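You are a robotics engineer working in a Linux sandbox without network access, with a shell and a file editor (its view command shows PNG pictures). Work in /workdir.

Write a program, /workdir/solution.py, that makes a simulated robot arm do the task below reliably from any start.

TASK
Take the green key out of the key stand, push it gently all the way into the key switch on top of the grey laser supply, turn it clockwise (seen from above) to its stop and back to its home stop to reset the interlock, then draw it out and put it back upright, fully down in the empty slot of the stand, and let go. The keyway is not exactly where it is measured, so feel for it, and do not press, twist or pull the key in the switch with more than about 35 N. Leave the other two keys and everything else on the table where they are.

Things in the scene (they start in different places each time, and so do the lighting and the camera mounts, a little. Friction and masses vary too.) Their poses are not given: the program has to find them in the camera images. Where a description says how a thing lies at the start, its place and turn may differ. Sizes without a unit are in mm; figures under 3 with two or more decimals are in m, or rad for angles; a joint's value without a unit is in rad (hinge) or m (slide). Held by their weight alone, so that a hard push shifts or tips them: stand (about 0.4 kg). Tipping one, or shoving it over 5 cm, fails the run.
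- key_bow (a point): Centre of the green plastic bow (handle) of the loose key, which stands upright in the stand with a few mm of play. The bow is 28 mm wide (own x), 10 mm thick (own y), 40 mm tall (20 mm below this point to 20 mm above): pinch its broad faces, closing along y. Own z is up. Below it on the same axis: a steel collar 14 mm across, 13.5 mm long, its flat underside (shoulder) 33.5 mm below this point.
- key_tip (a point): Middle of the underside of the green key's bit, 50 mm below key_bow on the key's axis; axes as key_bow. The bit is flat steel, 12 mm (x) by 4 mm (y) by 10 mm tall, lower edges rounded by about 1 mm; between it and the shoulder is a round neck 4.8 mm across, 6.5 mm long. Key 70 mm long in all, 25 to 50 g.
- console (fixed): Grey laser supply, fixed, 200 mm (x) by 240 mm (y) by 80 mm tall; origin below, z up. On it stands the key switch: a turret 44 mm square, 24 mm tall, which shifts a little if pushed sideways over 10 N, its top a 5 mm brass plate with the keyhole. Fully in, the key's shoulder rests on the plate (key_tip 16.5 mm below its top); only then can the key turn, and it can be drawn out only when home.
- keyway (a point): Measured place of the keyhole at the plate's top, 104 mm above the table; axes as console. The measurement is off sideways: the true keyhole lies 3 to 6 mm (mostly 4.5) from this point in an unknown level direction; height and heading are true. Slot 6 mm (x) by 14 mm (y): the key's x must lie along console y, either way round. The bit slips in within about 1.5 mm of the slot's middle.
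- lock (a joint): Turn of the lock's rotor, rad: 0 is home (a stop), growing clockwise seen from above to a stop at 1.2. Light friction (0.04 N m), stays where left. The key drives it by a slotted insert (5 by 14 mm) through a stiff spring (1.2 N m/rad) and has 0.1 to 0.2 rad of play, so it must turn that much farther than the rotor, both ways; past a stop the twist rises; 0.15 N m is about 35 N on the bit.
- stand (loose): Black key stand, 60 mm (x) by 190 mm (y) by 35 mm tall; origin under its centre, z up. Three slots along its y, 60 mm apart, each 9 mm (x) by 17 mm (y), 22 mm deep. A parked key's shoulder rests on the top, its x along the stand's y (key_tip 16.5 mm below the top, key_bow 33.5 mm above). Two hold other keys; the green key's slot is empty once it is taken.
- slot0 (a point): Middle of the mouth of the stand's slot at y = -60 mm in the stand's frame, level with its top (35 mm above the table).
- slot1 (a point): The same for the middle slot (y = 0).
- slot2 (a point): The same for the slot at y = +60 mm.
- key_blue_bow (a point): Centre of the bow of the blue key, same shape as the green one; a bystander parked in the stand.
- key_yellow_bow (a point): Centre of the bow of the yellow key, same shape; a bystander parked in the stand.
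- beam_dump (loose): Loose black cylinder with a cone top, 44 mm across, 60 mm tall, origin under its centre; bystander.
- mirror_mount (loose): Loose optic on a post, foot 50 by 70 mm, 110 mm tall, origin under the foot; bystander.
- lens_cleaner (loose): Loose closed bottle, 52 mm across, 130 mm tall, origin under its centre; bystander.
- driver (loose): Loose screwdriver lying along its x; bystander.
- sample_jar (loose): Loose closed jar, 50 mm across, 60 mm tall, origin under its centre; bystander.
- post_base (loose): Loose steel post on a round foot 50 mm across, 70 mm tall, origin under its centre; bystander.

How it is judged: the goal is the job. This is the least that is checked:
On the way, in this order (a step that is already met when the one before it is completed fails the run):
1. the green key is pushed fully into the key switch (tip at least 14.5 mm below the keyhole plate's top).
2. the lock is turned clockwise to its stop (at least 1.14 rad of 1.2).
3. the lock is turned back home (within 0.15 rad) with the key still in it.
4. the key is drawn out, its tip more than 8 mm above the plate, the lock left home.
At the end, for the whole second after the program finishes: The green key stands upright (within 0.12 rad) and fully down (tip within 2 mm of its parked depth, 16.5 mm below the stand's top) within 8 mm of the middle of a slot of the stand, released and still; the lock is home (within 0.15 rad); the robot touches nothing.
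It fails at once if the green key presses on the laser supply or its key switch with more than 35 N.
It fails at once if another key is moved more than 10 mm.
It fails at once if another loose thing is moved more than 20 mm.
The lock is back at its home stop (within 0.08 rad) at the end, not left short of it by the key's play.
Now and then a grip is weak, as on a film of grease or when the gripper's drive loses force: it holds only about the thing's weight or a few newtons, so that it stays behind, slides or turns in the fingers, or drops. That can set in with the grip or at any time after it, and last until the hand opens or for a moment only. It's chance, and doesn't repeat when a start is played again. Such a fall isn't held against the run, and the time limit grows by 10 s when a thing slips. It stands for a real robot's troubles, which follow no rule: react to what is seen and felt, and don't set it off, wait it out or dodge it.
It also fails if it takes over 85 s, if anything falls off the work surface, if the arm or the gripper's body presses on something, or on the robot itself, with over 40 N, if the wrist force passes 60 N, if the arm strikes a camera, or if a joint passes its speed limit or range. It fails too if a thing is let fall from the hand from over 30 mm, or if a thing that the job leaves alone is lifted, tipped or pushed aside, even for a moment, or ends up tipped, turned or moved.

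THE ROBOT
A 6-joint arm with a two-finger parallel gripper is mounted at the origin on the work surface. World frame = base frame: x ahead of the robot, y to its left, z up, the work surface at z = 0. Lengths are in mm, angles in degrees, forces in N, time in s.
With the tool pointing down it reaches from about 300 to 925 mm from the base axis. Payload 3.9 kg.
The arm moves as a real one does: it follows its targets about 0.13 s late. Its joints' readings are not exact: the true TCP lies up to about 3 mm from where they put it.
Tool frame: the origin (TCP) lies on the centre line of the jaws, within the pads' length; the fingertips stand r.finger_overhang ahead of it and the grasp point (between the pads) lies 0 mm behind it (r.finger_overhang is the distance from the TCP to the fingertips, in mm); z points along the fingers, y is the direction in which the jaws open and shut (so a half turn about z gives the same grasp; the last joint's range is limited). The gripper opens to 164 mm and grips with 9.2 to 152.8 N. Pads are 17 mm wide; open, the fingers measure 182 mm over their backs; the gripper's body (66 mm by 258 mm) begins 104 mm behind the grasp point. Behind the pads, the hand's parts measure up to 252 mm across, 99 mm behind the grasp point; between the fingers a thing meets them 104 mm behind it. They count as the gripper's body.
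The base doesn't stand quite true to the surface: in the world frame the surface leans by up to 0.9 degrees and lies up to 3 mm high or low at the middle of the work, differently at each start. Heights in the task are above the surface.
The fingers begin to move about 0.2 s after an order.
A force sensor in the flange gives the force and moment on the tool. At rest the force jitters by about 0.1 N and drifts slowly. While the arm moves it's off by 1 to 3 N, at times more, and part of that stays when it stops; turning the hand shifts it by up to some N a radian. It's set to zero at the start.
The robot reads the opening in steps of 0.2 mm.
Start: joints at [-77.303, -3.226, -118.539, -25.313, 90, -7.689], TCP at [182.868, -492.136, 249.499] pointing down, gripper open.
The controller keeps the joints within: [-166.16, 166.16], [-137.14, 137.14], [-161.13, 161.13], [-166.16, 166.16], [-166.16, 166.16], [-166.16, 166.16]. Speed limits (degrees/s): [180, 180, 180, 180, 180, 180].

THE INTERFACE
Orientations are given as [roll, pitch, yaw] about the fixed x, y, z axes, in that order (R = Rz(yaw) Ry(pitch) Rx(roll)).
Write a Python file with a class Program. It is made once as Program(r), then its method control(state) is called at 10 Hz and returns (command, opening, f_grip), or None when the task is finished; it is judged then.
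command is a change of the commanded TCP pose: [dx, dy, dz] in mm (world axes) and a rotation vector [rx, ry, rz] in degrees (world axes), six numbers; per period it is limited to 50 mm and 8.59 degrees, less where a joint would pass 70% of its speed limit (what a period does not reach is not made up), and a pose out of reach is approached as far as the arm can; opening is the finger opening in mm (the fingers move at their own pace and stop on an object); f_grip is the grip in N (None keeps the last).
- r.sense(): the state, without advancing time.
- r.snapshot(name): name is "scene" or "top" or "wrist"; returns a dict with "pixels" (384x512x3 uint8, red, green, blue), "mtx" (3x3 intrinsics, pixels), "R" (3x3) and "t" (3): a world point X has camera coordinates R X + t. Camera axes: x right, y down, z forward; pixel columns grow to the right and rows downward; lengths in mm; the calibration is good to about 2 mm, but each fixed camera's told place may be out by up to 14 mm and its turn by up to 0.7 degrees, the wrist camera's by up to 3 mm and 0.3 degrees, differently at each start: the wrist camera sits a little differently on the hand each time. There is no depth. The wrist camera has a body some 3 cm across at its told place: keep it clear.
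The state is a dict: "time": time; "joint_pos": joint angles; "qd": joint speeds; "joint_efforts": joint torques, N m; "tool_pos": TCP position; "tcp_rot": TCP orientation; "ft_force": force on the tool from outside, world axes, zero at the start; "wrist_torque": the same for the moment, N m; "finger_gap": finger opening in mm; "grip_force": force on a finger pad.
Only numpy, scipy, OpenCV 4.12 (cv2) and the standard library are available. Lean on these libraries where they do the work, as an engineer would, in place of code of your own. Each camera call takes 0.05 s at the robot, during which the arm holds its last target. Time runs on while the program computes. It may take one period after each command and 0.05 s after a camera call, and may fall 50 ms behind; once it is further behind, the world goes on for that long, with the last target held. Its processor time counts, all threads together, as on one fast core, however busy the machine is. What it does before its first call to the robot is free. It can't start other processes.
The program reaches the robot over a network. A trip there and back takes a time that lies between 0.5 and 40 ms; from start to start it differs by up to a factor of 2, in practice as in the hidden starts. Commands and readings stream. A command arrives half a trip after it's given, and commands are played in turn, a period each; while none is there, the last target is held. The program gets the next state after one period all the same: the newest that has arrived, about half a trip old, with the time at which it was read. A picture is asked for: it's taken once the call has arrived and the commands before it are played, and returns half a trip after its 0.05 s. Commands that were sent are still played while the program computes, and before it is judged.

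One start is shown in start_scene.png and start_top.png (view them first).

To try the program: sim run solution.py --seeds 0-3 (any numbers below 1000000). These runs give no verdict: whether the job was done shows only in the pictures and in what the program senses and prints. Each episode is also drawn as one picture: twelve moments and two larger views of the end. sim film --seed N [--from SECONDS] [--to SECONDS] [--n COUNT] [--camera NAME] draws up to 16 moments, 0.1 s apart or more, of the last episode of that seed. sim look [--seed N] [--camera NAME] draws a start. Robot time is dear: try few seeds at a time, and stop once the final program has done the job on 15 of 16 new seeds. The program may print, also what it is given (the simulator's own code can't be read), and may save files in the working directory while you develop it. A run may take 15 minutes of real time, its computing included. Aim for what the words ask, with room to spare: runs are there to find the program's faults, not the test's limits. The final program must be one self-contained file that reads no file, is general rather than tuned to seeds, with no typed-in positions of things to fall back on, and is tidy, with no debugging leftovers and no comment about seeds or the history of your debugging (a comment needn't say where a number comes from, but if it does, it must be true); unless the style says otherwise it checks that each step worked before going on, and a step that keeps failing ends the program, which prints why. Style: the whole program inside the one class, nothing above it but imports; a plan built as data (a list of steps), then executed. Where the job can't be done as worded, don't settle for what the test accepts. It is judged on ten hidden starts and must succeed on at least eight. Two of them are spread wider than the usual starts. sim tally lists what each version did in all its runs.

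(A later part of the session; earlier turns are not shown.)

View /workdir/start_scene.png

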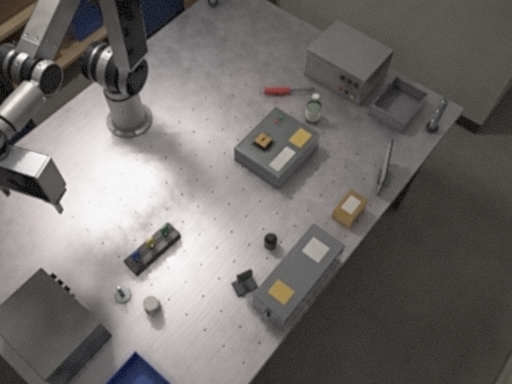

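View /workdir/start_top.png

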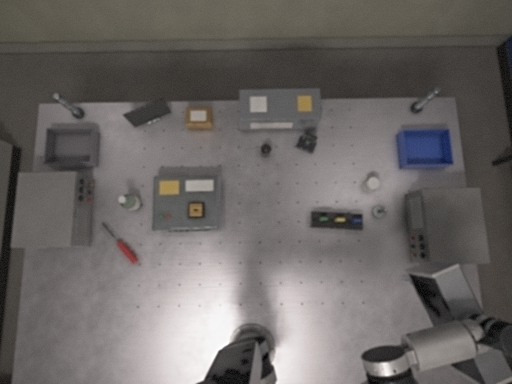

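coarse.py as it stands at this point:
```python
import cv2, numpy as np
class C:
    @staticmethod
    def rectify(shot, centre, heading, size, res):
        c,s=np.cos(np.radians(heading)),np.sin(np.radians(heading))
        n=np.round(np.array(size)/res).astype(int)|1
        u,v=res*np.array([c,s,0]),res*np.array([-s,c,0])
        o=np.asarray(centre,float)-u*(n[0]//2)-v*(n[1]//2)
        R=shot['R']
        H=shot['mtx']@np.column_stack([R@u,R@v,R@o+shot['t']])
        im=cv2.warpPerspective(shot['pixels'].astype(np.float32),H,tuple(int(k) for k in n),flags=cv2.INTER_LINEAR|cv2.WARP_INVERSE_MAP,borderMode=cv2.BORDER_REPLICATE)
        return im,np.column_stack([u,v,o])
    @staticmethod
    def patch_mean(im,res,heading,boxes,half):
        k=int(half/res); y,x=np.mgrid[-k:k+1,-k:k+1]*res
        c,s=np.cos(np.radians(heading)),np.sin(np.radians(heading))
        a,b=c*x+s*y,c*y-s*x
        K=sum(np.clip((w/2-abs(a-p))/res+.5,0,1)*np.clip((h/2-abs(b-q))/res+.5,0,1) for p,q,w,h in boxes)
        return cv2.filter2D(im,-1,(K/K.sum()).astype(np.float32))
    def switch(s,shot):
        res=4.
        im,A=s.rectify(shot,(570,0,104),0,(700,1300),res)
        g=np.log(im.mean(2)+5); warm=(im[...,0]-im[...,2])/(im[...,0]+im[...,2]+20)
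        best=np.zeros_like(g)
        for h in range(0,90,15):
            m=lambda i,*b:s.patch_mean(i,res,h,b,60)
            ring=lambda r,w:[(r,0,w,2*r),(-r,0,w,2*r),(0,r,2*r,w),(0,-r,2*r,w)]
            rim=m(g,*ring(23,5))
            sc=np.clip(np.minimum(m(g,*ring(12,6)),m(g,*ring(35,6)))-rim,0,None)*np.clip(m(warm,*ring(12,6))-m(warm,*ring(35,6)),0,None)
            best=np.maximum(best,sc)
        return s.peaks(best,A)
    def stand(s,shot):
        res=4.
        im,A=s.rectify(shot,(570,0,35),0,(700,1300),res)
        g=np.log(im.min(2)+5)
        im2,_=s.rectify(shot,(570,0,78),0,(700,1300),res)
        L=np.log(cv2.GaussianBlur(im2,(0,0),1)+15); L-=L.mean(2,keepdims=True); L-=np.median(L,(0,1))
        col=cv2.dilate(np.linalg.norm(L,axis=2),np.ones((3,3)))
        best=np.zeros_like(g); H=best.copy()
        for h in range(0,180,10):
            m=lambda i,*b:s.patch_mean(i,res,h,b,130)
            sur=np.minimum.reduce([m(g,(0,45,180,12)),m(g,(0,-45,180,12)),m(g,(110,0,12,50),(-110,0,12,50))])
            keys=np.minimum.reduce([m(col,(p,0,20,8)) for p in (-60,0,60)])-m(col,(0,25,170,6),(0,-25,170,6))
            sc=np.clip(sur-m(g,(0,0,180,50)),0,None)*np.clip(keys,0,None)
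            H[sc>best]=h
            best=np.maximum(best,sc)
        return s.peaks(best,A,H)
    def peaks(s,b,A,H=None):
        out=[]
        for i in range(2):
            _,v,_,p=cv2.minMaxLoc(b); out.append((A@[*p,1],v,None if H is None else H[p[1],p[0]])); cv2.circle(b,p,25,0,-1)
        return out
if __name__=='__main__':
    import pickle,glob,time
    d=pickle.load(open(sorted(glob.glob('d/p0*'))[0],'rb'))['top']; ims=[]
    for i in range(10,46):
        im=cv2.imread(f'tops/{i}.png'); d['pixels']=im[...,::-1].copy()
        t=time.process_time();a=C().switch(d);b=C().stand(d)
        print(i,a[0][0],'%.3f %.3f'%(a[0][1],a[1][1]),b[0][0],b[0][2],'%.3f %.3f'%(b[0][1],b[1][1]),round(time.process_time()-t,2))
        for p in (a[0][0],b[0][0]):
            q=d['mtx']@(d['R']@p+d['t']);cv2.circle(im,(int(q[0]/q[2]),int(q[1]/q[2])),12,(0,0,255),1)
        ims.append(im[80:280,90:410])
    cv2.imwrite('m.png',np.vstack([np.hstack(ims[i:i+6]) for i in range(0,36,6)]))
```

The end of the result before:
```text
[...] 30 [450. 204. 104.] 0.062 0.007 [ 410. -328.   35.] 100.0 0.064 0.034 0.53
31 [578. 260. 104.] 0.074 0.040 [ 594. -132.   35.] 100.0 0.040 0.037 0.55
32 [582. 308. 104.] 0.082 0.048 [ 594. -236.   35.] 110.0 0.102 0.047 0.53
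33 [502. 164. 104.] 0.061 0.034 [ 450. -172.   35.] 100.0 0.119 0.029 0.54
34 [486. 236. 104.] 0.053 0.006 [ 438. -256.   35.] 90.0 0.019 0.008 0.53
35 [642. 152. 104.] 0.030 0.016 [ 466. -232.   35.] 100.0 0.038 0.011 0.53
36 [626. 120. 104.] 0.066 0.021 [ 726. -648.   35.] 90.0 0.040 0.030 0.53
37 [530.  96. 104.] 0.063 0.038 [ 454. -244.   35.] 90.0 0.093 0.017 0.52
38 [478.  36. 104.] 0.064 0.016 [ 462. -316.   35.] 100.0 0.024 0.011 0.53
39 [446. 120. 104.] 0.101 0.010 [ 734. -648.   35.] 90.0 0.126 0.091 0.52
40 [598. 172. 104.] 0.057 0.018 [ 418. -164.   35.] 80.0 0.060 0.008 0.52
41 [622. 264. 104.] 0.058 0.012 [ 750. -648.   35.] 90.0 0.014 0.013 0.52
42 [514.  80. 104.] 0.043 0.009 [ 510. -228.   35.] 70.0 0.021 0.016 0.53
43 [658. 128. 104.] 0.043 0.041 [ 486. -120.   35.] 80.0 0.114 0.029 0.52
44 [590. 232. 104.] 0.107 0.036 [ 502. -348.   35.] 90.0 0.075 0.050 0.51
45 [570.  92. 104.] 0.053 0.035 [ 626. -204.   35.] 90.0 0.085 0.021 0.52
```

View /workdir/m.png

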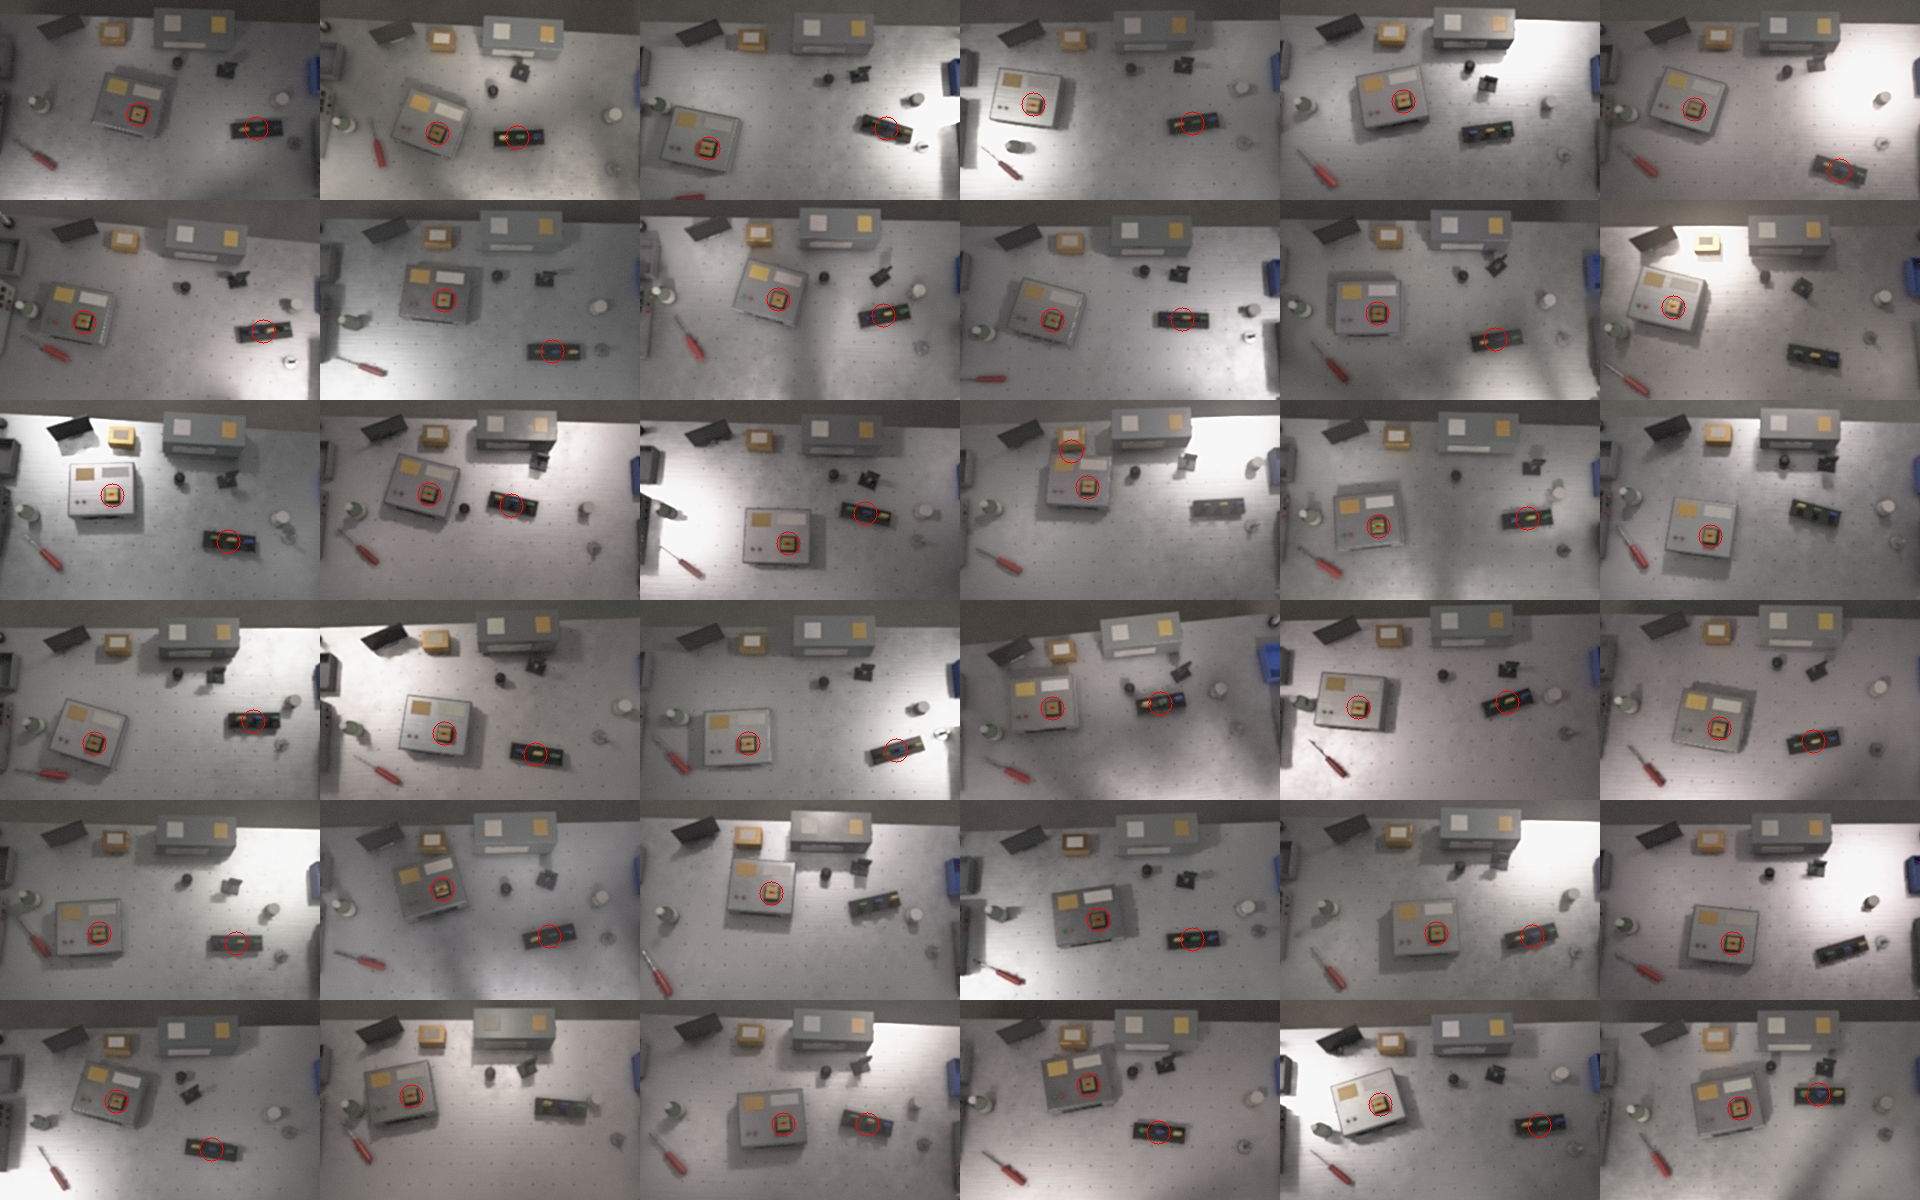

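```bash
cd /workdir; python3 - <<'E'
s=open('coarse.py').read()
s=s.replace("""        col=cv2.dilate(np.linalg.norm(L,axis=2),np.ones((3,3)))
""","""        r_,g_,b_=cv2.split(L)
        col=cv2.merge([g_-np.maximum(r_,b_),b_-np.maximum(r_,g_),np.minimum(r_,g_)-b_])
        col=cv2.dilate(cv2.morphologyEx(np.maximum(col,0),cv2.MORPH_TOPHAT,np.ones((11,11))),np.ones((5,5)))
""")
s=s.replace("""            keys=np.minimum.reduce([m(col,(p,0,20,8)) for p in (-60,0,60)])-m(col,(0,25,170,6),(0,-25,170,6))
""","""            sh=np.round(60/res*np.array([np.sin(np.radians(h)),np.cos(np.radians(h))])).astype(int)
            sl=[np.roll(col,k*sh,(0,1)) for k in (-1,0,1)]
            keys=np.cbrt(np.maximum.reduce([a[...,0]*b[...,1]*c[...,2] for a,b,c in itertools.permutations(sl)]))
""").replace("import cv2,","import itertools, cv2,")
s=s.replace("""            rim=m(g,*ring(23,5))
            sc=np.clip(np.minimum(m(g,*ring(12,6)),m(g,*ring(35,6)))-rim,0,None)*np.clip(m(warm,*ring(12,6))-m(warm,*ring(35,6)),0,None)
""","""            rim=m(g,*ring(23,5))
            w=np.minimum.reduce([m(warm,b) for b in ring(12,6)])-np.maximum.reduce([m(warm,b) for b in ring(35,6)])
            sc=np.clip(np.minimum(m(g,*ring(12,6)),m(g,*ring(35,6)))-rim,0,None)*np.clip(w,0,None)
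""").replace("warm=(im[...,0]-im[...,2])/(im[...,0]+im[...,2]+20)","warm=np.log(im[...,:2].min(2)+15)-np.log(im[...,2]+15)")
open('coarse.py','w').write(s)
E
python3 coarse.py
cat > p1.py <<'E'
import numpy as np, pickle, time, itertools, cv2
from scipy.spatial.transform import Rotation as Rot
E
sed -n '2,/^if __name/p' coarse.py | head -n -1 >> p1.py
cat >> p1.py <<'E'
class Program(C):
    def __init__(s,r):
        s.r=r; s.st=r.sense(); s.p=np.array(s.st['tool_pos']); s.R=Rot.from_euler('xyz',s.st['tcp_rot'],degrees=True); s.yaw=s.st['tcp_rot'][2]
        s.open=164; s.f=40; s.g=s.run(); s.log=[]; s.shots=[]
    def snap(s,tag,n='wrist'):
        d=s.r.snapshot(n); d['st']=s.st; d['tag']=tag; s.shots.append(d); return d
    def move(s,p,yaw,v=400,w=90):
        p0,y0=s.p.copy(),s.yaw; p=np.array(p,float); d=np.linalg.norm(p-p0)
        n=int(10*max(1.5*d/v,1.5*abs(yaw-y0)/w,np.sqrt(6*d/1000)))+1
        for i in range(1,n+1):
            u=i/n;u=u*u*(3-2*u)
            q=p0+u*(p-p0); s.yaw=y0+u*(yaw-y0); R=Rot.from_euler('xyz',[180,0,s.yaw],degrees=True)
            c=np.r_[q-s.p,(R*s.R.inv()).as_rotvec(degrees=True)]; s.p=q;s.R=R
            yield c
        for i in range(6): yield np.zeros(6)
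    def run(s):
        t=s.snap('top','top'); s.snap('scene','scene'); a=s.switch(t)[0][0]; b,_,h=s.stand(t)[0]
        yield from s.move([b[0],b[1],250],0)
        yield from s.move([a[0],a[1],220],0); s.snap('sw')
        yield from s.move([a[0]-15,a[1],135],0); s.snap('sw')
        yield from s.move([a[0],a[1]-15,135],90); s.snap('sw')
        yield from s.move([a[0],a[1],200],90); s.snap('sw')
        yield from s.move([b[0],b[1],200],h); s.snap('st')
        yield from s.move([b[0],b[1]-70,130],h); s.snap('st')
        yield from s.move([b[0]-30,b[1],150],h-90); s.snap('st')
        pickle.dump((s.shots,s.log),open(f'd/p1_{int(a[0])}_{int(a[1])}.pkl','wb'))
    def control(s,st):
        s.st=st; s.log.append((st,s.p.copy(),s.yaw)); c=next(s.g,None)
        return None if c is None else (c,s.open,s.f)
E
sim run p1.py --seeds 13,25,10; ls d
```

```text
10 [550. 100. 104.] 0.033 0.031 [ 490. -336.   35.] 90.0 0.154 0.006 0.42
11 [486. 176. 104.] 0.087 0.060 [ 466. -116.   35.] 90.0 0.164 0.012 0.4
12 [438. 348. 104.] 0.078 0.003 [ 490. -288.   35.] 70.0 0.242 0.012 0.41
13 [594. 328. 104.] 0.062 0.017 [ 514. -248.   35.] 100.0 0.107 0.006 0.41
14 [602. 148. 104.] 0.091 0.013 [ 478. -160.   35.] 100.0 0.158 0.003 0.4
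15 [574. 252. 104.] 0.062 0.003 [ 334. -252.   35.] 70.0 0.060 0.004 0.41
16 [534. 292. 104.] 0.062 0.022 [ 478. -360.   35.] 90.0 0.153 0.009 0.41
17 [602. 144. 104.] 0.022 0.011 [ 410. -244.   35.] 90.0 0.100 0.002 0.41
18 [602.  96. 104.] 0.082 0.025 [ 546. -292.   35.] 100.0 0.203 0.009 0.41
19 [534. 260. 104.] 0.055 0.005 [ 530. -208.   35.] 80.0 0.174 0.005 0.4
20 [558. 240. 104.] 0.091 0.014 [ 458. -180.   35.] 100.0 0.061 0.010 0.4
21 [586. 328. 104.] 0.054 0.025 [ 386. -172.   35.] 80.0 0.109 0.004 0.4
22 [622. 188. 104.] 0.133 0.032 [ 438. -228.   35.] 80.0 0.181 0.004 0.41
23 [626. 200. 104.] 0.108 0.008 [586. -96.  35.] 70.0 0.222 0.012 0.4
24 [446.  68. 104.] 0.088 0.028 [ 550. -220.   35.] 80.0 0.179 0.005 0.4
25 [650. 132. 104.] 0.060 0.003 [ 562. -352.   35.] 90.0 0.034 0.003 0.4
26 [514. 240. 104.] 0.057 0.025 [ 530. -304.   35.] 90.0 0.139 0.008 0.4
27 [478. 196. 104.] 0.102 0.013 [ 546. -180.   35.] 70.0 0.131 0.014 0.4
28 [454. 252. 104.] 0.105 0.008 [ 510. -328.   35.] 90.0 0.160 0.007 0.42
29 [482. 148. 104.] 0.116 0.053 [ 398. -180.   35.] 80.0 0.173 0.011 0.41
30 [450. 208. 104.] 0.077 0.001 [ 410. -324.   35.] 100.0 0.126 0.006 0.42
31 [582. 260. 104.] 0.078 0.045 [ 590. -136.   35.] 100.0 0.102 0.005 0.41
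32 [582. 308. 104.] 0.100 0.058 [ 590. -232.   35.] 110.0 0.204 0.007 0.41
33 [502. 168. 104.] 0.069 0.046 [ 450. -172.   35.] 100.0 0.180 0.004 0.42
34 [486. 236. 104.] 0.054 0.002 [ 430. -256.   35.] 90.0 0.054 0.003 0.41
35 [646. 156. 104.] 0.028 0.015 [ 466. -232.   35.] 100.0 0.080 0.003 0.4
36 [626. 120. 104.] 0.064 0.008 [ 578. -272.   35.] 100.0 0.080 0.005 0.41
37 [530.  96. 104.] 0.064 0.047 [ 454. -240.   35.] 90.0 0.178 0.007 0.41
38 [478.  36. 104.] 0.068 0.011 [ 454. -312.   35.] 100.0 0.070 0.003 0.41
39 [450. 120. 104.] 0.112 0.003 [ 410. -272.   35.] 110.0 0.166 0.012 0.42
40 [598. 172. 104.] 0.058 0.017 [ 418. -164.   35.] 70.0 0.116 0.003 0.41
41 [622. 268. 104.] 0.053 0.006 [ 566. -276.   35.] 90.0 0.061 0.004 0.4
42 [514.  80. 104.] 0.045 0.004 [ 506. -220.   35.] 70.0 0.051 0.006 0.4
43 [662. 128. 104.] 0.042 0.041 [ 490. -116.   35.] 80.0 0.201 0.009 0.39
44 [590. 236. 104.] 0.106 0.042 [ 498. -340.   35.] 100.0 0.146 0.009 0.39
45 [570.  92. 104.] 0.054 0.037 [ 626. -208.   35.] 90.0 0.159 0.009 0.4
seed 13: ran (18.54 s, 0.37 s of it while the program computed)
  peaks (forces smoothed over 0.04 s; joint_speed as a share of its limit): {'wrist_N': 1.74, 'joint_speed': 0.48}
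seed 25: ran (17.84 s, 0.36 s of it while the program computed)
  peaks (forces smoothed over 0.04 s; joint_speed as a share of its limit): {'wrist_N': 1.76, 'joint_speed': 0.48}
seed 10: ran (17.42 s, 0.37 s of it while the program computed)
  peaks (forces smoothed over 0.04 s; joint_speed as a share of its limit): {'wrist_N': 1.83, 'joint_speed': 0.48}
seed 10 drawn, picture: /workdir/pics/film_5_10.png
seed 13 drawn, picture: /workdir/pics/film_5_13.png
seed 25 drawn, picture: /workdir/pics/film_5_25.png
3 run
p0_1799214301432972628.pkl
p0_1799214301518172801.pkl
p1_534_76.pkl
p1_602_328.pkl
p1_626_116.pkl
```

```bash
cd /workdir; cat > v.py <<'E'
import pickle,glob,cv2,numpy as np
rows=[]
for f in sorted(glob.glob('d/p1_*')):
    sh,log=pickle.load(open(f,'rb'))
    im=[s['pixels'][:250,:,::-1] for s in sh[2:]]
    rows.append(np.vstack(im))
cv2.imwrite('m.png',np.hstack(rows))
E
python3 v.py
```

View /workdir/m.png

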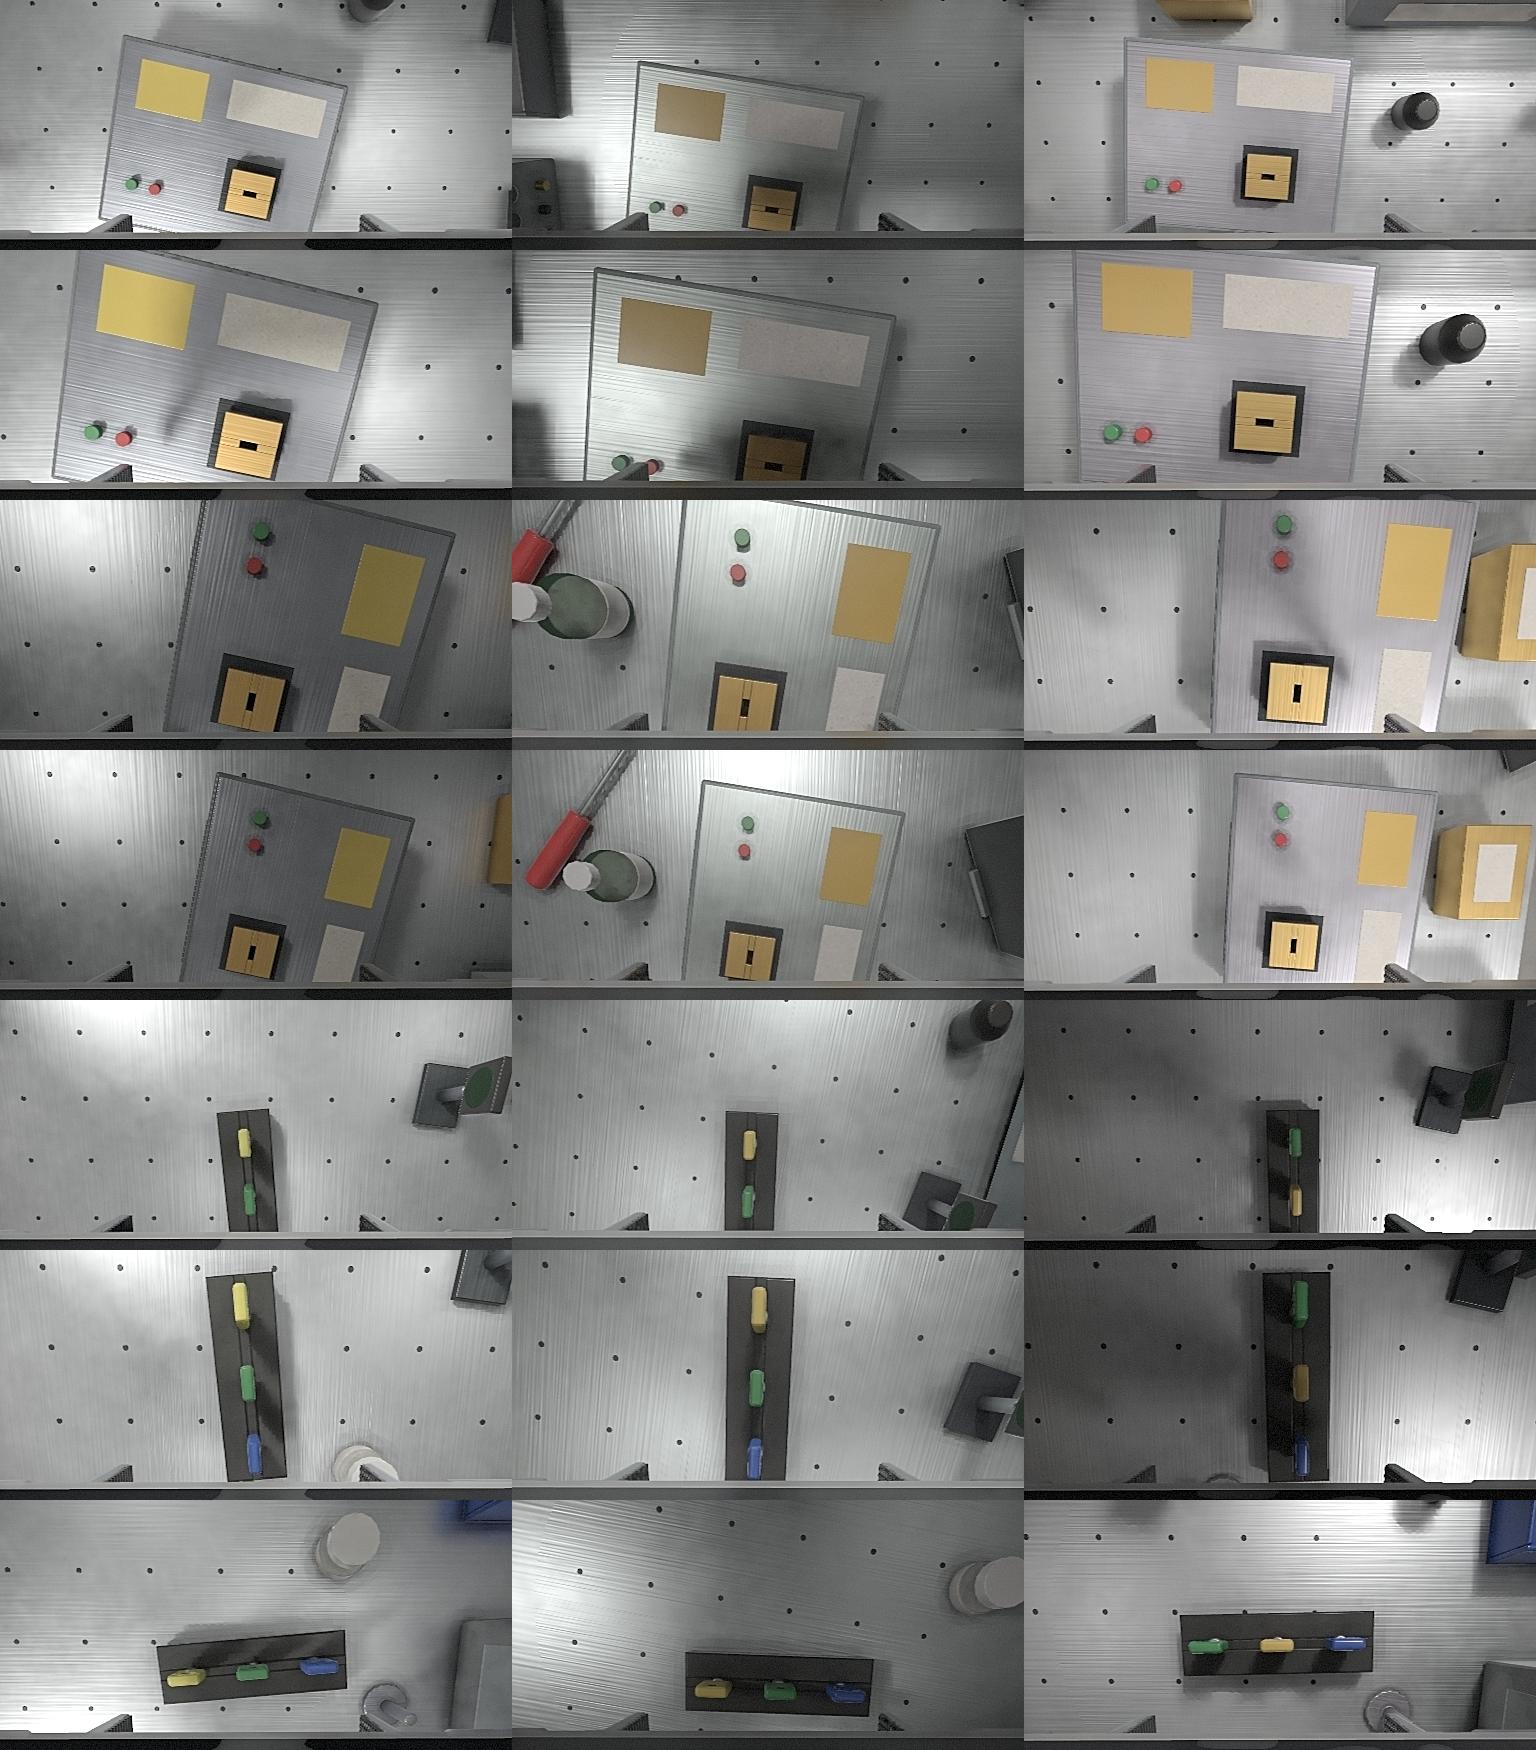

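```bash
cd /workdir; cat > v.py <<'E'
import pickle,glob,cv2,numpy as np
np.set_printoptions(precision=3,suppress=True,linewidth=200)
rows=[]
for f in sorted(glob.glob('d/p1_*')):
    sh,log=pickle.load(open(f,'rb'))
    im=[sh[3]['pixels'][140:240,200:300],sh[7]['pixels'][20:120,210:310],sh[7]['pixels'][100:200,210:310],sh[8]['pixels'][120:220,190:290]]
    rows.append(np.hstack(im))
cv2.imwrite('m.png',cv2.resize(np.vstack(rows)[...,::-1],None,fx=4.5,fy=4.5,interpolation=cv2.INTER_NEAREST))
for st,p,y in log[::2]: print('%.2f'%st['time'],st['tool_pos']-p,'%.1f'%y,st['tcp_rot'],st['ft_force'],st['wrist_torque'],st['joint_pos'][[0,5]])
E
python3 v.py
```

View /workdir/m.png

```text
0.00 [0. 0. 0.] -69.6 [-179.994    0.033  -69.614] [0. 0. 0.] [-0.004 -0.001  0.003] [-77.303  -7.69 ]
0.67 [-11.286  -3.792   0.078] -66.6 [180.      0.014 -68.771] [-2.247 -0.368  0.523] [-0.026  0.147 -0.015] [-76.8    -8.029]
0.87 [-25.798  -9.146   0.703] -58.7 [179.983  -0.08  -63.676] [-2.188 -0.565 -0.184] [-0.047  0.105 -0.019] [-73.726 -10.05 ]
1.07 [-35.886 -12.912   0.74 ] -47.6 [179.979  -0.083 -54.478] [-1.008 -1.043  0.435] [-0.024  0.06  -0.009] [-68.203 -13.725]
1.27 [-40.886 -14.872   0.825] -34.8 [179.971  -0.087 -42.654] [-0.665 -0.152  0.731] [-0.003  0.024 -0.019] [-61.308 -18.655]
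1.47 [-40.434 -15.207   1.261] -22.0 [179.927  -0.158 -29.826] [-0.833 -0.922  0.994] [ 0.036 -0.028  0.004] [-54.248 -24.423]
1.67 [-34.876 -13.056   1.276] -10.9 [179.917  -0.145 -17.622] [0.166 0.014 0.586] [ 0.048 -0.088 -0.012] [-48.048 -30.427]
1.87 [-24.097  -8.97    1.174] -3.0 [179.908  -0.128  -7.673] [-0.354 -1.223  1.619] [ 0.063 -0.132  0.001] [-43.412 -35.738]
2.07 [-8.073 -3.     0.919] 0.0 [179.927  -0.107  -1.613] [ 1.856 -0.288  0.666] [ 0.094 -0.176  0.017] [-40.768 -39.155]
2.27 [-0.512 -0.36   0.429] 0.0 [179.967  -0.052  -0.116] [0.104 0.037 0.061] [ 0.025 -0.042 -0.004] [-40.159 -40.044]
2.47 [-0.166 -0.368  0.33 ] 0.0 [179.976  -0.04   -0.027] [ 0.066 -0.213  0.363] [ 0.017 -0.009  0.009] [-40.14  -40.112]
2.67 [-0.087 -0.315  0.23 ] 0.0 [179.985  -0.032  -0.017] [-0.095 -0.438 -0.034] [ 0.026  0.001 -0.008] [-40.133 -40.116]
2.87 [ -1.511 -11.141   0.711] 0.0 [-179.991    0.       0.019] [-0.193 -2.309  0.378] [-0.125  0.014 -0.01 ] [-39.795 -39.814]
3.07 [ -3.897 -25.578   1.639] 0.0 [180.     -0.011  -0.009] [ 0.615 -2.172 -0.195] [-0.104  0.033  0.009] [-37.771 -37.762]
3.27 [ -5.441 -36.415   2.49 ] 0.0 [179.991  -0.022   0.018] [-1.062 -2.192  0.422] [-0.063  0.002 -0.001] [-33.809 -33.828]
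3.47 [ -6.401 -43.429   2.97 ] 0.0 [179.994  -0.026   0.028] [ 1.006 -1.03   0.278] [-0.031  0.004 -0.002] [-28.221 -28.25 ]
3.67 [ -6.731 -46.358   3.217] 0.0 [179.993  -0.036   0.041] [-0.096 -0.662 -0.17 ] [ 0.029 -0.01  -0.002] [-21.443 -21.484]
3.87 [ -6.575 -45.126   3.859] 0.0 [179.98   -0.105   0.05 ] [0.309 0.539 1.144] [ 0.028 -0.013  0.001] [-14.178 -14.227]
4.07 [ -6.969 -39.536   2.531] 0.0 [-179.985    0.006    0.059] [ 0.599  0.023 -0.082] [ 0.09  -0.002  0.003] [-7.279 -7.339]
4.27 [ -5.73  -29.838   1.975] 0.0 [-179.978    0.006    0.08 ] [-0.26   1.053  0.945] [ 0.154 -0.024 -0.008] [-1.546 -1.625]
4.47 [ -3.768 -15.968   1.063] 0.0 [-179.975    0.012    0.084] [0.408 1.007 0.45 ] [ 0.17  -0.005 -0.   ] [2.37  2.286]
4.67 [-0.71  -1.914  0.392] 0.0 [-179.975   -0.042    0.047] [0.471 0.296 0.737] [ 0.14  -0.006 -0.003] [3.986 3.939]
4.87 [-0.018 -0.262  0.282] 0.0 [-179.972   -0.05    -0.011] [-0.183  0.206  0.564] [ 0.025 -0.019 -0.014] [4.13  4.141]
5.07 [ 0.159 -0.276  0.321] 0.0 [-179.986   -0.061   -0.02 ] [-0.328 -0.021  0.744] [ 0.016 -0.017 -0.004] [4.135 4.155]
5.32 [ 0.817 -0.198  3.691] 0.0 [179.995  -0.046  -0.006] [ 0.259 -0.071  0.908] [ 0.036 -0.009  0.001] [4.15  4.155]
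5.52 [ 3.307 -0.088 15.475] 0.0 [-179.996   -0.115   -0.003] [ 0.32  -0.376  1.801] [ 0.019 -0.019  0.008] [4.168 4.171]
5.72 [ 3.795 -0.096 19.158] 0.0 [179.999  -0.047  -0.003] [ 0.136 -0.65   1.158] [ 0.024 -0.006  0.006] [4.201 4.204]
5.92 [ 2.525 -0.16  13.368] 0.0 [179.991   0.012  -0.   ] [-0.176 -0.26   0.307] [0.009 0.013 0.01 ] [4.233 4.234]
6.12 [ 0.216 -0.157  1.796] 0.0 [179.991   0.026  -0.   ] [-0.427  0.38  -0.294] [0.008 0.026 0.008] [4.253 4.254]
6.32 [ 0.273 -0.118  0.552] 0.0 [180.     -0.06   -0.005] [ 0.319 -0.137  1.184] [ 0.004  0.006 -0.008] [4.255 4.261]
6.52 [ 0.163 -0.129  0.428] 0.0 [179.998  -0.058   0.   ] [ 0.282 -0.318  1.2  ] [0.013 0.001 0.014] [4.256 4.255]
6.78 [-0.11  -0.002  0.19 ] 1.0 [179.99   -0.035   0.082] [-0.237  0.258  0.874] [ 0.008 -0.002 -0.028] [4.256 4.173]
6.97 [-1.438  1.188 -0.346] 8.3 [179.988   0.017   3.703] [0.291 0.74  1.098] [ 0.031  0.018 -0.022] [4.254 0.55 ]
7.17 [-2.179  2.016 -0.521] 20.9 [179.989   0.005  13.138] [0.543 0.175 0.481] [ 0.011  0.003 -0.012] [ 4.128 -9.01 ]
7.38 [-2.52   2.304 -0.567] 36.6 [179.995   0.015  26.971] [-0.506 -0.363 -0.101] [ 0.015 -0.014 -0.003] [  3.897 -23.074]
7.58 [-2.591  2.379 -0.553] 53.4 [179.998   0.015  43.153] [0.439 0.842 0.346] [0.019 0.002 0.011] [  3.63  -39.523]
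7.78 [-2.473  2.231 -0.564] 69.1 [-179.991    0.019   59.581] [ 0.093  0.531 -0.   ] [ 0.01  -0.004  0.017] [  3.361 -56.22 ]
7.97 [-2.124  1.866 -0.553] 81.7 [-179.981    0.019   74.147] [ 0.706  0.629 -0.172] [0.023 0.005 0.024] [  3.124 -71.023]
8.18 [-1.581  1.316 -0.578] 89.0 [-179.97     0.015   84.743] [0.626 0.98  0.565] [-0.007 -0.01   0.034] [  2.954 -81.789]
8.38 [-0.888  0.6   -0.503] 90.0 [-179.969    0.015   89.425] [0.531 0.638 0.577] [0.01  0.015 0.023] [  2.871 -86.554]
8.57 [-0.286  0.038 -0.062] 90.0 [-179.996    0.011   89.986] [0.404 1.125 0.456] [0.012 0.004 0.018] [  2.816 -87.17 ]
8.78 [-0.086 -0.167  0.056] 90.0 [-180.      -0.01    89.999] [0.17  1.004 0.139] [0.007 0.005 0.002] [  2.787 -87.212]
9.03 [-0.13  -1.03  -3.448] 90.0 [-179.949   -0.024   89.997] [ 0.356  0.956 -0.266] [ 0.006 -0.011  0.007] [  2.776 -87.22 ]
9.22 [ -0.141  -4.094 -14.447] 90.0 [-179.902   -0.024   89.968] [ 0.573  0.202 -0.961] [-0.005  0.003  0.006] [  2.957 -87.011]
9.43 [  0.374  -4.367 -15.755] 90.0 [-179.999   -0.028   89.981] [ 0.967 -0.162  0.106] [0.03  0.019 0.   ] [  3.486 -86.495]
9.62 [ 0.56  -2.146 -6.316] 90.0 [179.939  -0.038  89.987] [0.879 0.774 1.273] [0.056 0.023 0.009] [  3.952 -86.035]
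9.82 [ 0.128 -0.417 -0.237] 90.0 [179.988  -0.037  89.995] [0.908 0.536 0.015] [0.037 0.025 0.01 ] [  4.11  -85.885]
10.03 [-0.082 -0.276 -0.157] 90.0 [-179.974   -0.033   89.993] [0.912 0.711 0.031] [0.025 0.026 0.003] [  4.124 -85.868]
10.22 [-0.013 -0.19   0.043] 90.0 [-179.993   -0.031   89.999] [0.968 0.362 0.255] [0.028 0.025 0.009] [  4.133 -85.866]
10.47 [ 2.212 11.334  0.945] 90.0 [179.947  -0.055  90.045] [0.872 2.494 0.781] [ 0.159 -0.009  0.019] [  3.815 -86.23 ]
10.68 [ 4.478 25.579  0.468] 90.0 [179.984  -0.051  90.049] [0.719 2.514 0.572] [ 0.145 -0.018  0.018] [  1.452 -88.598]
10.88 [ 6.567 36.403  0.45 ] 90.0 [179.985  -0.055  90.013] [0.244 1.486 1.033] [ 0.099 -0.001  0.006] [ -3.034 -93.047]
11.07 [ 7.978 43.36   0.471] 90.0 [179.982  -0.05   89.999] [ 1.236  0.941 -0.597] [0.058 0.012 0.013] [ -9.152 -99.151]
11.28 [ 8.655 46.26   0.513] 90.0 [179.972  -0.045  89.988] [ 1.664  0.952 -0.282] [ 0.01  -0.018  0.021] [ -16.236 -106.224]
11.47 [ 7.953 45.264  0.676] 90.0 [179.921  -0.022  89.973] [0.642 0.229 0.371] [-0.017  0.017  0.01 ] [ -23.445 -113.419]
11.68 [ 6.858 39.955  0.671] 90.0 [179.928  -0.019  89.962] [0.927 0.347 1.339] [-0.054  0.016  0.004] [ -29.954 -119.916]
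11.88 [ 4.963 30.294  0.706] 90.0 [179.93   -0.011  89.952] [ 0.74  -0.048  0.915] [-0.104  0.043  0.008] [ -35.136 -125.088]
12.07 [ 2.476 16.448  0.59 ] 90.0 [179.942  -0.02   89.948] [ 0.529 -0.194  0.463] [-0.16   0.058  0.005] [ -38.567 -128.514]
12.28 [0.227 2.14  0.259] 90.0 [179.972  -0.042  89.968] [0.472 0.038 0.392] [-0.119  0.032  0.008] [ -39.969 -129.936]
12.47 [0.177 0.343 0.226] 90.0 [179.979  -0.045  90.021] [0.667 0.762 0.455] [0.012 0.007 0.013] [ -40.091 -130.113]
12.68 [0.132 0.128 0.169] 90.0 [179.992  -0.04   90.018] [0.835 0.706 0.407] [0.002 0.005 0.015] [ -40.103 -130.12 ]
12.93 [-0.082  2.62   2.627] 90.0 [-179.975   -0.062   90.01 ] [0.8   1.316 0.888] [0.054 0.026 0.024] [ -40.147 -130.157]
13.13 [ 0.205 11.9   12.364] 90.0 [179.989  -0.031  90.019] [0.089 1.125 0.869] [ 0.095 -0.007  0.008] [ -40.784 -130.803]
13.33 [ 0.049 15.236 15.412] 90.0 [-179.983   -0.056   89.998] [0.269 0.629 1.09 ] [0.003 0.009 0.01 ] [ -42.231 -132.229]
13.53 [-0.327 10.83  10.457] 90.0 [-179.937   -0.091   89.971] [ 0.351  0.718 -0.074] [-0.084  0.006  0.026] [ -43.7   -133.672]
13.73 [-0.371  1.378  1.23 ] 90.0 [-179.951   -0.066   89.974] [ 0.146  0.565 -0.495] [-0.082  0.006  0.021] [ -44.441 -134.415]
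13.93 [ 0.099 -0.129  0.488] 90.0 [179.988  -0.009  90.009] [0.211 1.121 0.589] [-0.006 -0.012  0.019] [ -44.503 -134.512]
14.13 [ 0.085 -0.153  0.362] 90.0 [179.993  -0.013  90.007] [0.308 1.207 0.344] [-0.014 -0.022  0.026] [ -44.505 -134.512]
14.38 [ 0.442 -0.956  0.076] 89.0 [179.993  -0.013  89.925] [0.474 1.566 0.318] [-0.014  0.002  0.04 ] [ -44.505 -134.429]
14.58 [ 1.488 -4.979 -1.016] 81.7 [179.993  -0.013  86.281] [1.033 0.495 0.5  ] [-0.019  0.005  0.025] [ -44.488 -130.769]
14.78 [ 2.356 -7.703 -1.741] 69.1 [179.992  -0.013  76.851] [ 0.969  0.006 -0.092] [-0.008  0.001  0.019] [ -44.263 -121.114]
14.98 [ 3.047 -9.186 -2.069] 53.4 [179.983  -0.009  63.025] [1.991 0.63  0.777] [-0.004  0.014  0.013] [ -43.879 -106.905]
15.18 [ 3.296 -9.636 -2.156] 36.6 [179.974  -0.011  46.845] [ 0.592 -1.319  0.578] [ 0.046  0.009 -0.011] [-43.415 -90.26 ]
15.38 [ 3.138 -9.097 -1.887] 20.9 [179.96   -0.024  30.416] [0.528 0.189 0.493] [ 0.027  0.017 -0.005] [-42.926 -73.342]
15.58 [ 2.472 -7.441 -1.495] 8.3 [179.969  -0.036  15.851] [ 0.876 -0.702  0.431] [ 0.039  0.017 -0.008] [-42.476 -58.327]
15.78 [ 1.431 -4.86  -0.679] 1.0 [179.965  -0.047   5.259] [ 0.333 -0.333  0.626] [ 0.044  0.017 -0.001] [-42.136 -47.395]
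15.98 [ 0.202 -1.929  0.151] 0.0 [179.969  -0.054   0.572] [ 0.211 -0.606 -0.31 ] [ 0.04   0.002 -0.004] [-41.982 -42.554]
16.18 [-0.025 -0.764  0.131] 0.0 [179.989  -0.034   0.011] [ 0.514 -0.011  0.289] [0.029 0.009 0.002] [-41.918 -41.929]
16.38 [ 0.026 -0.318  0.148] 0.0 [179.992  -0.031  -0.003] [ 0.317 -0.191  0.082] [0.019 0.004 0.009] [-41.885 -41.882]
```

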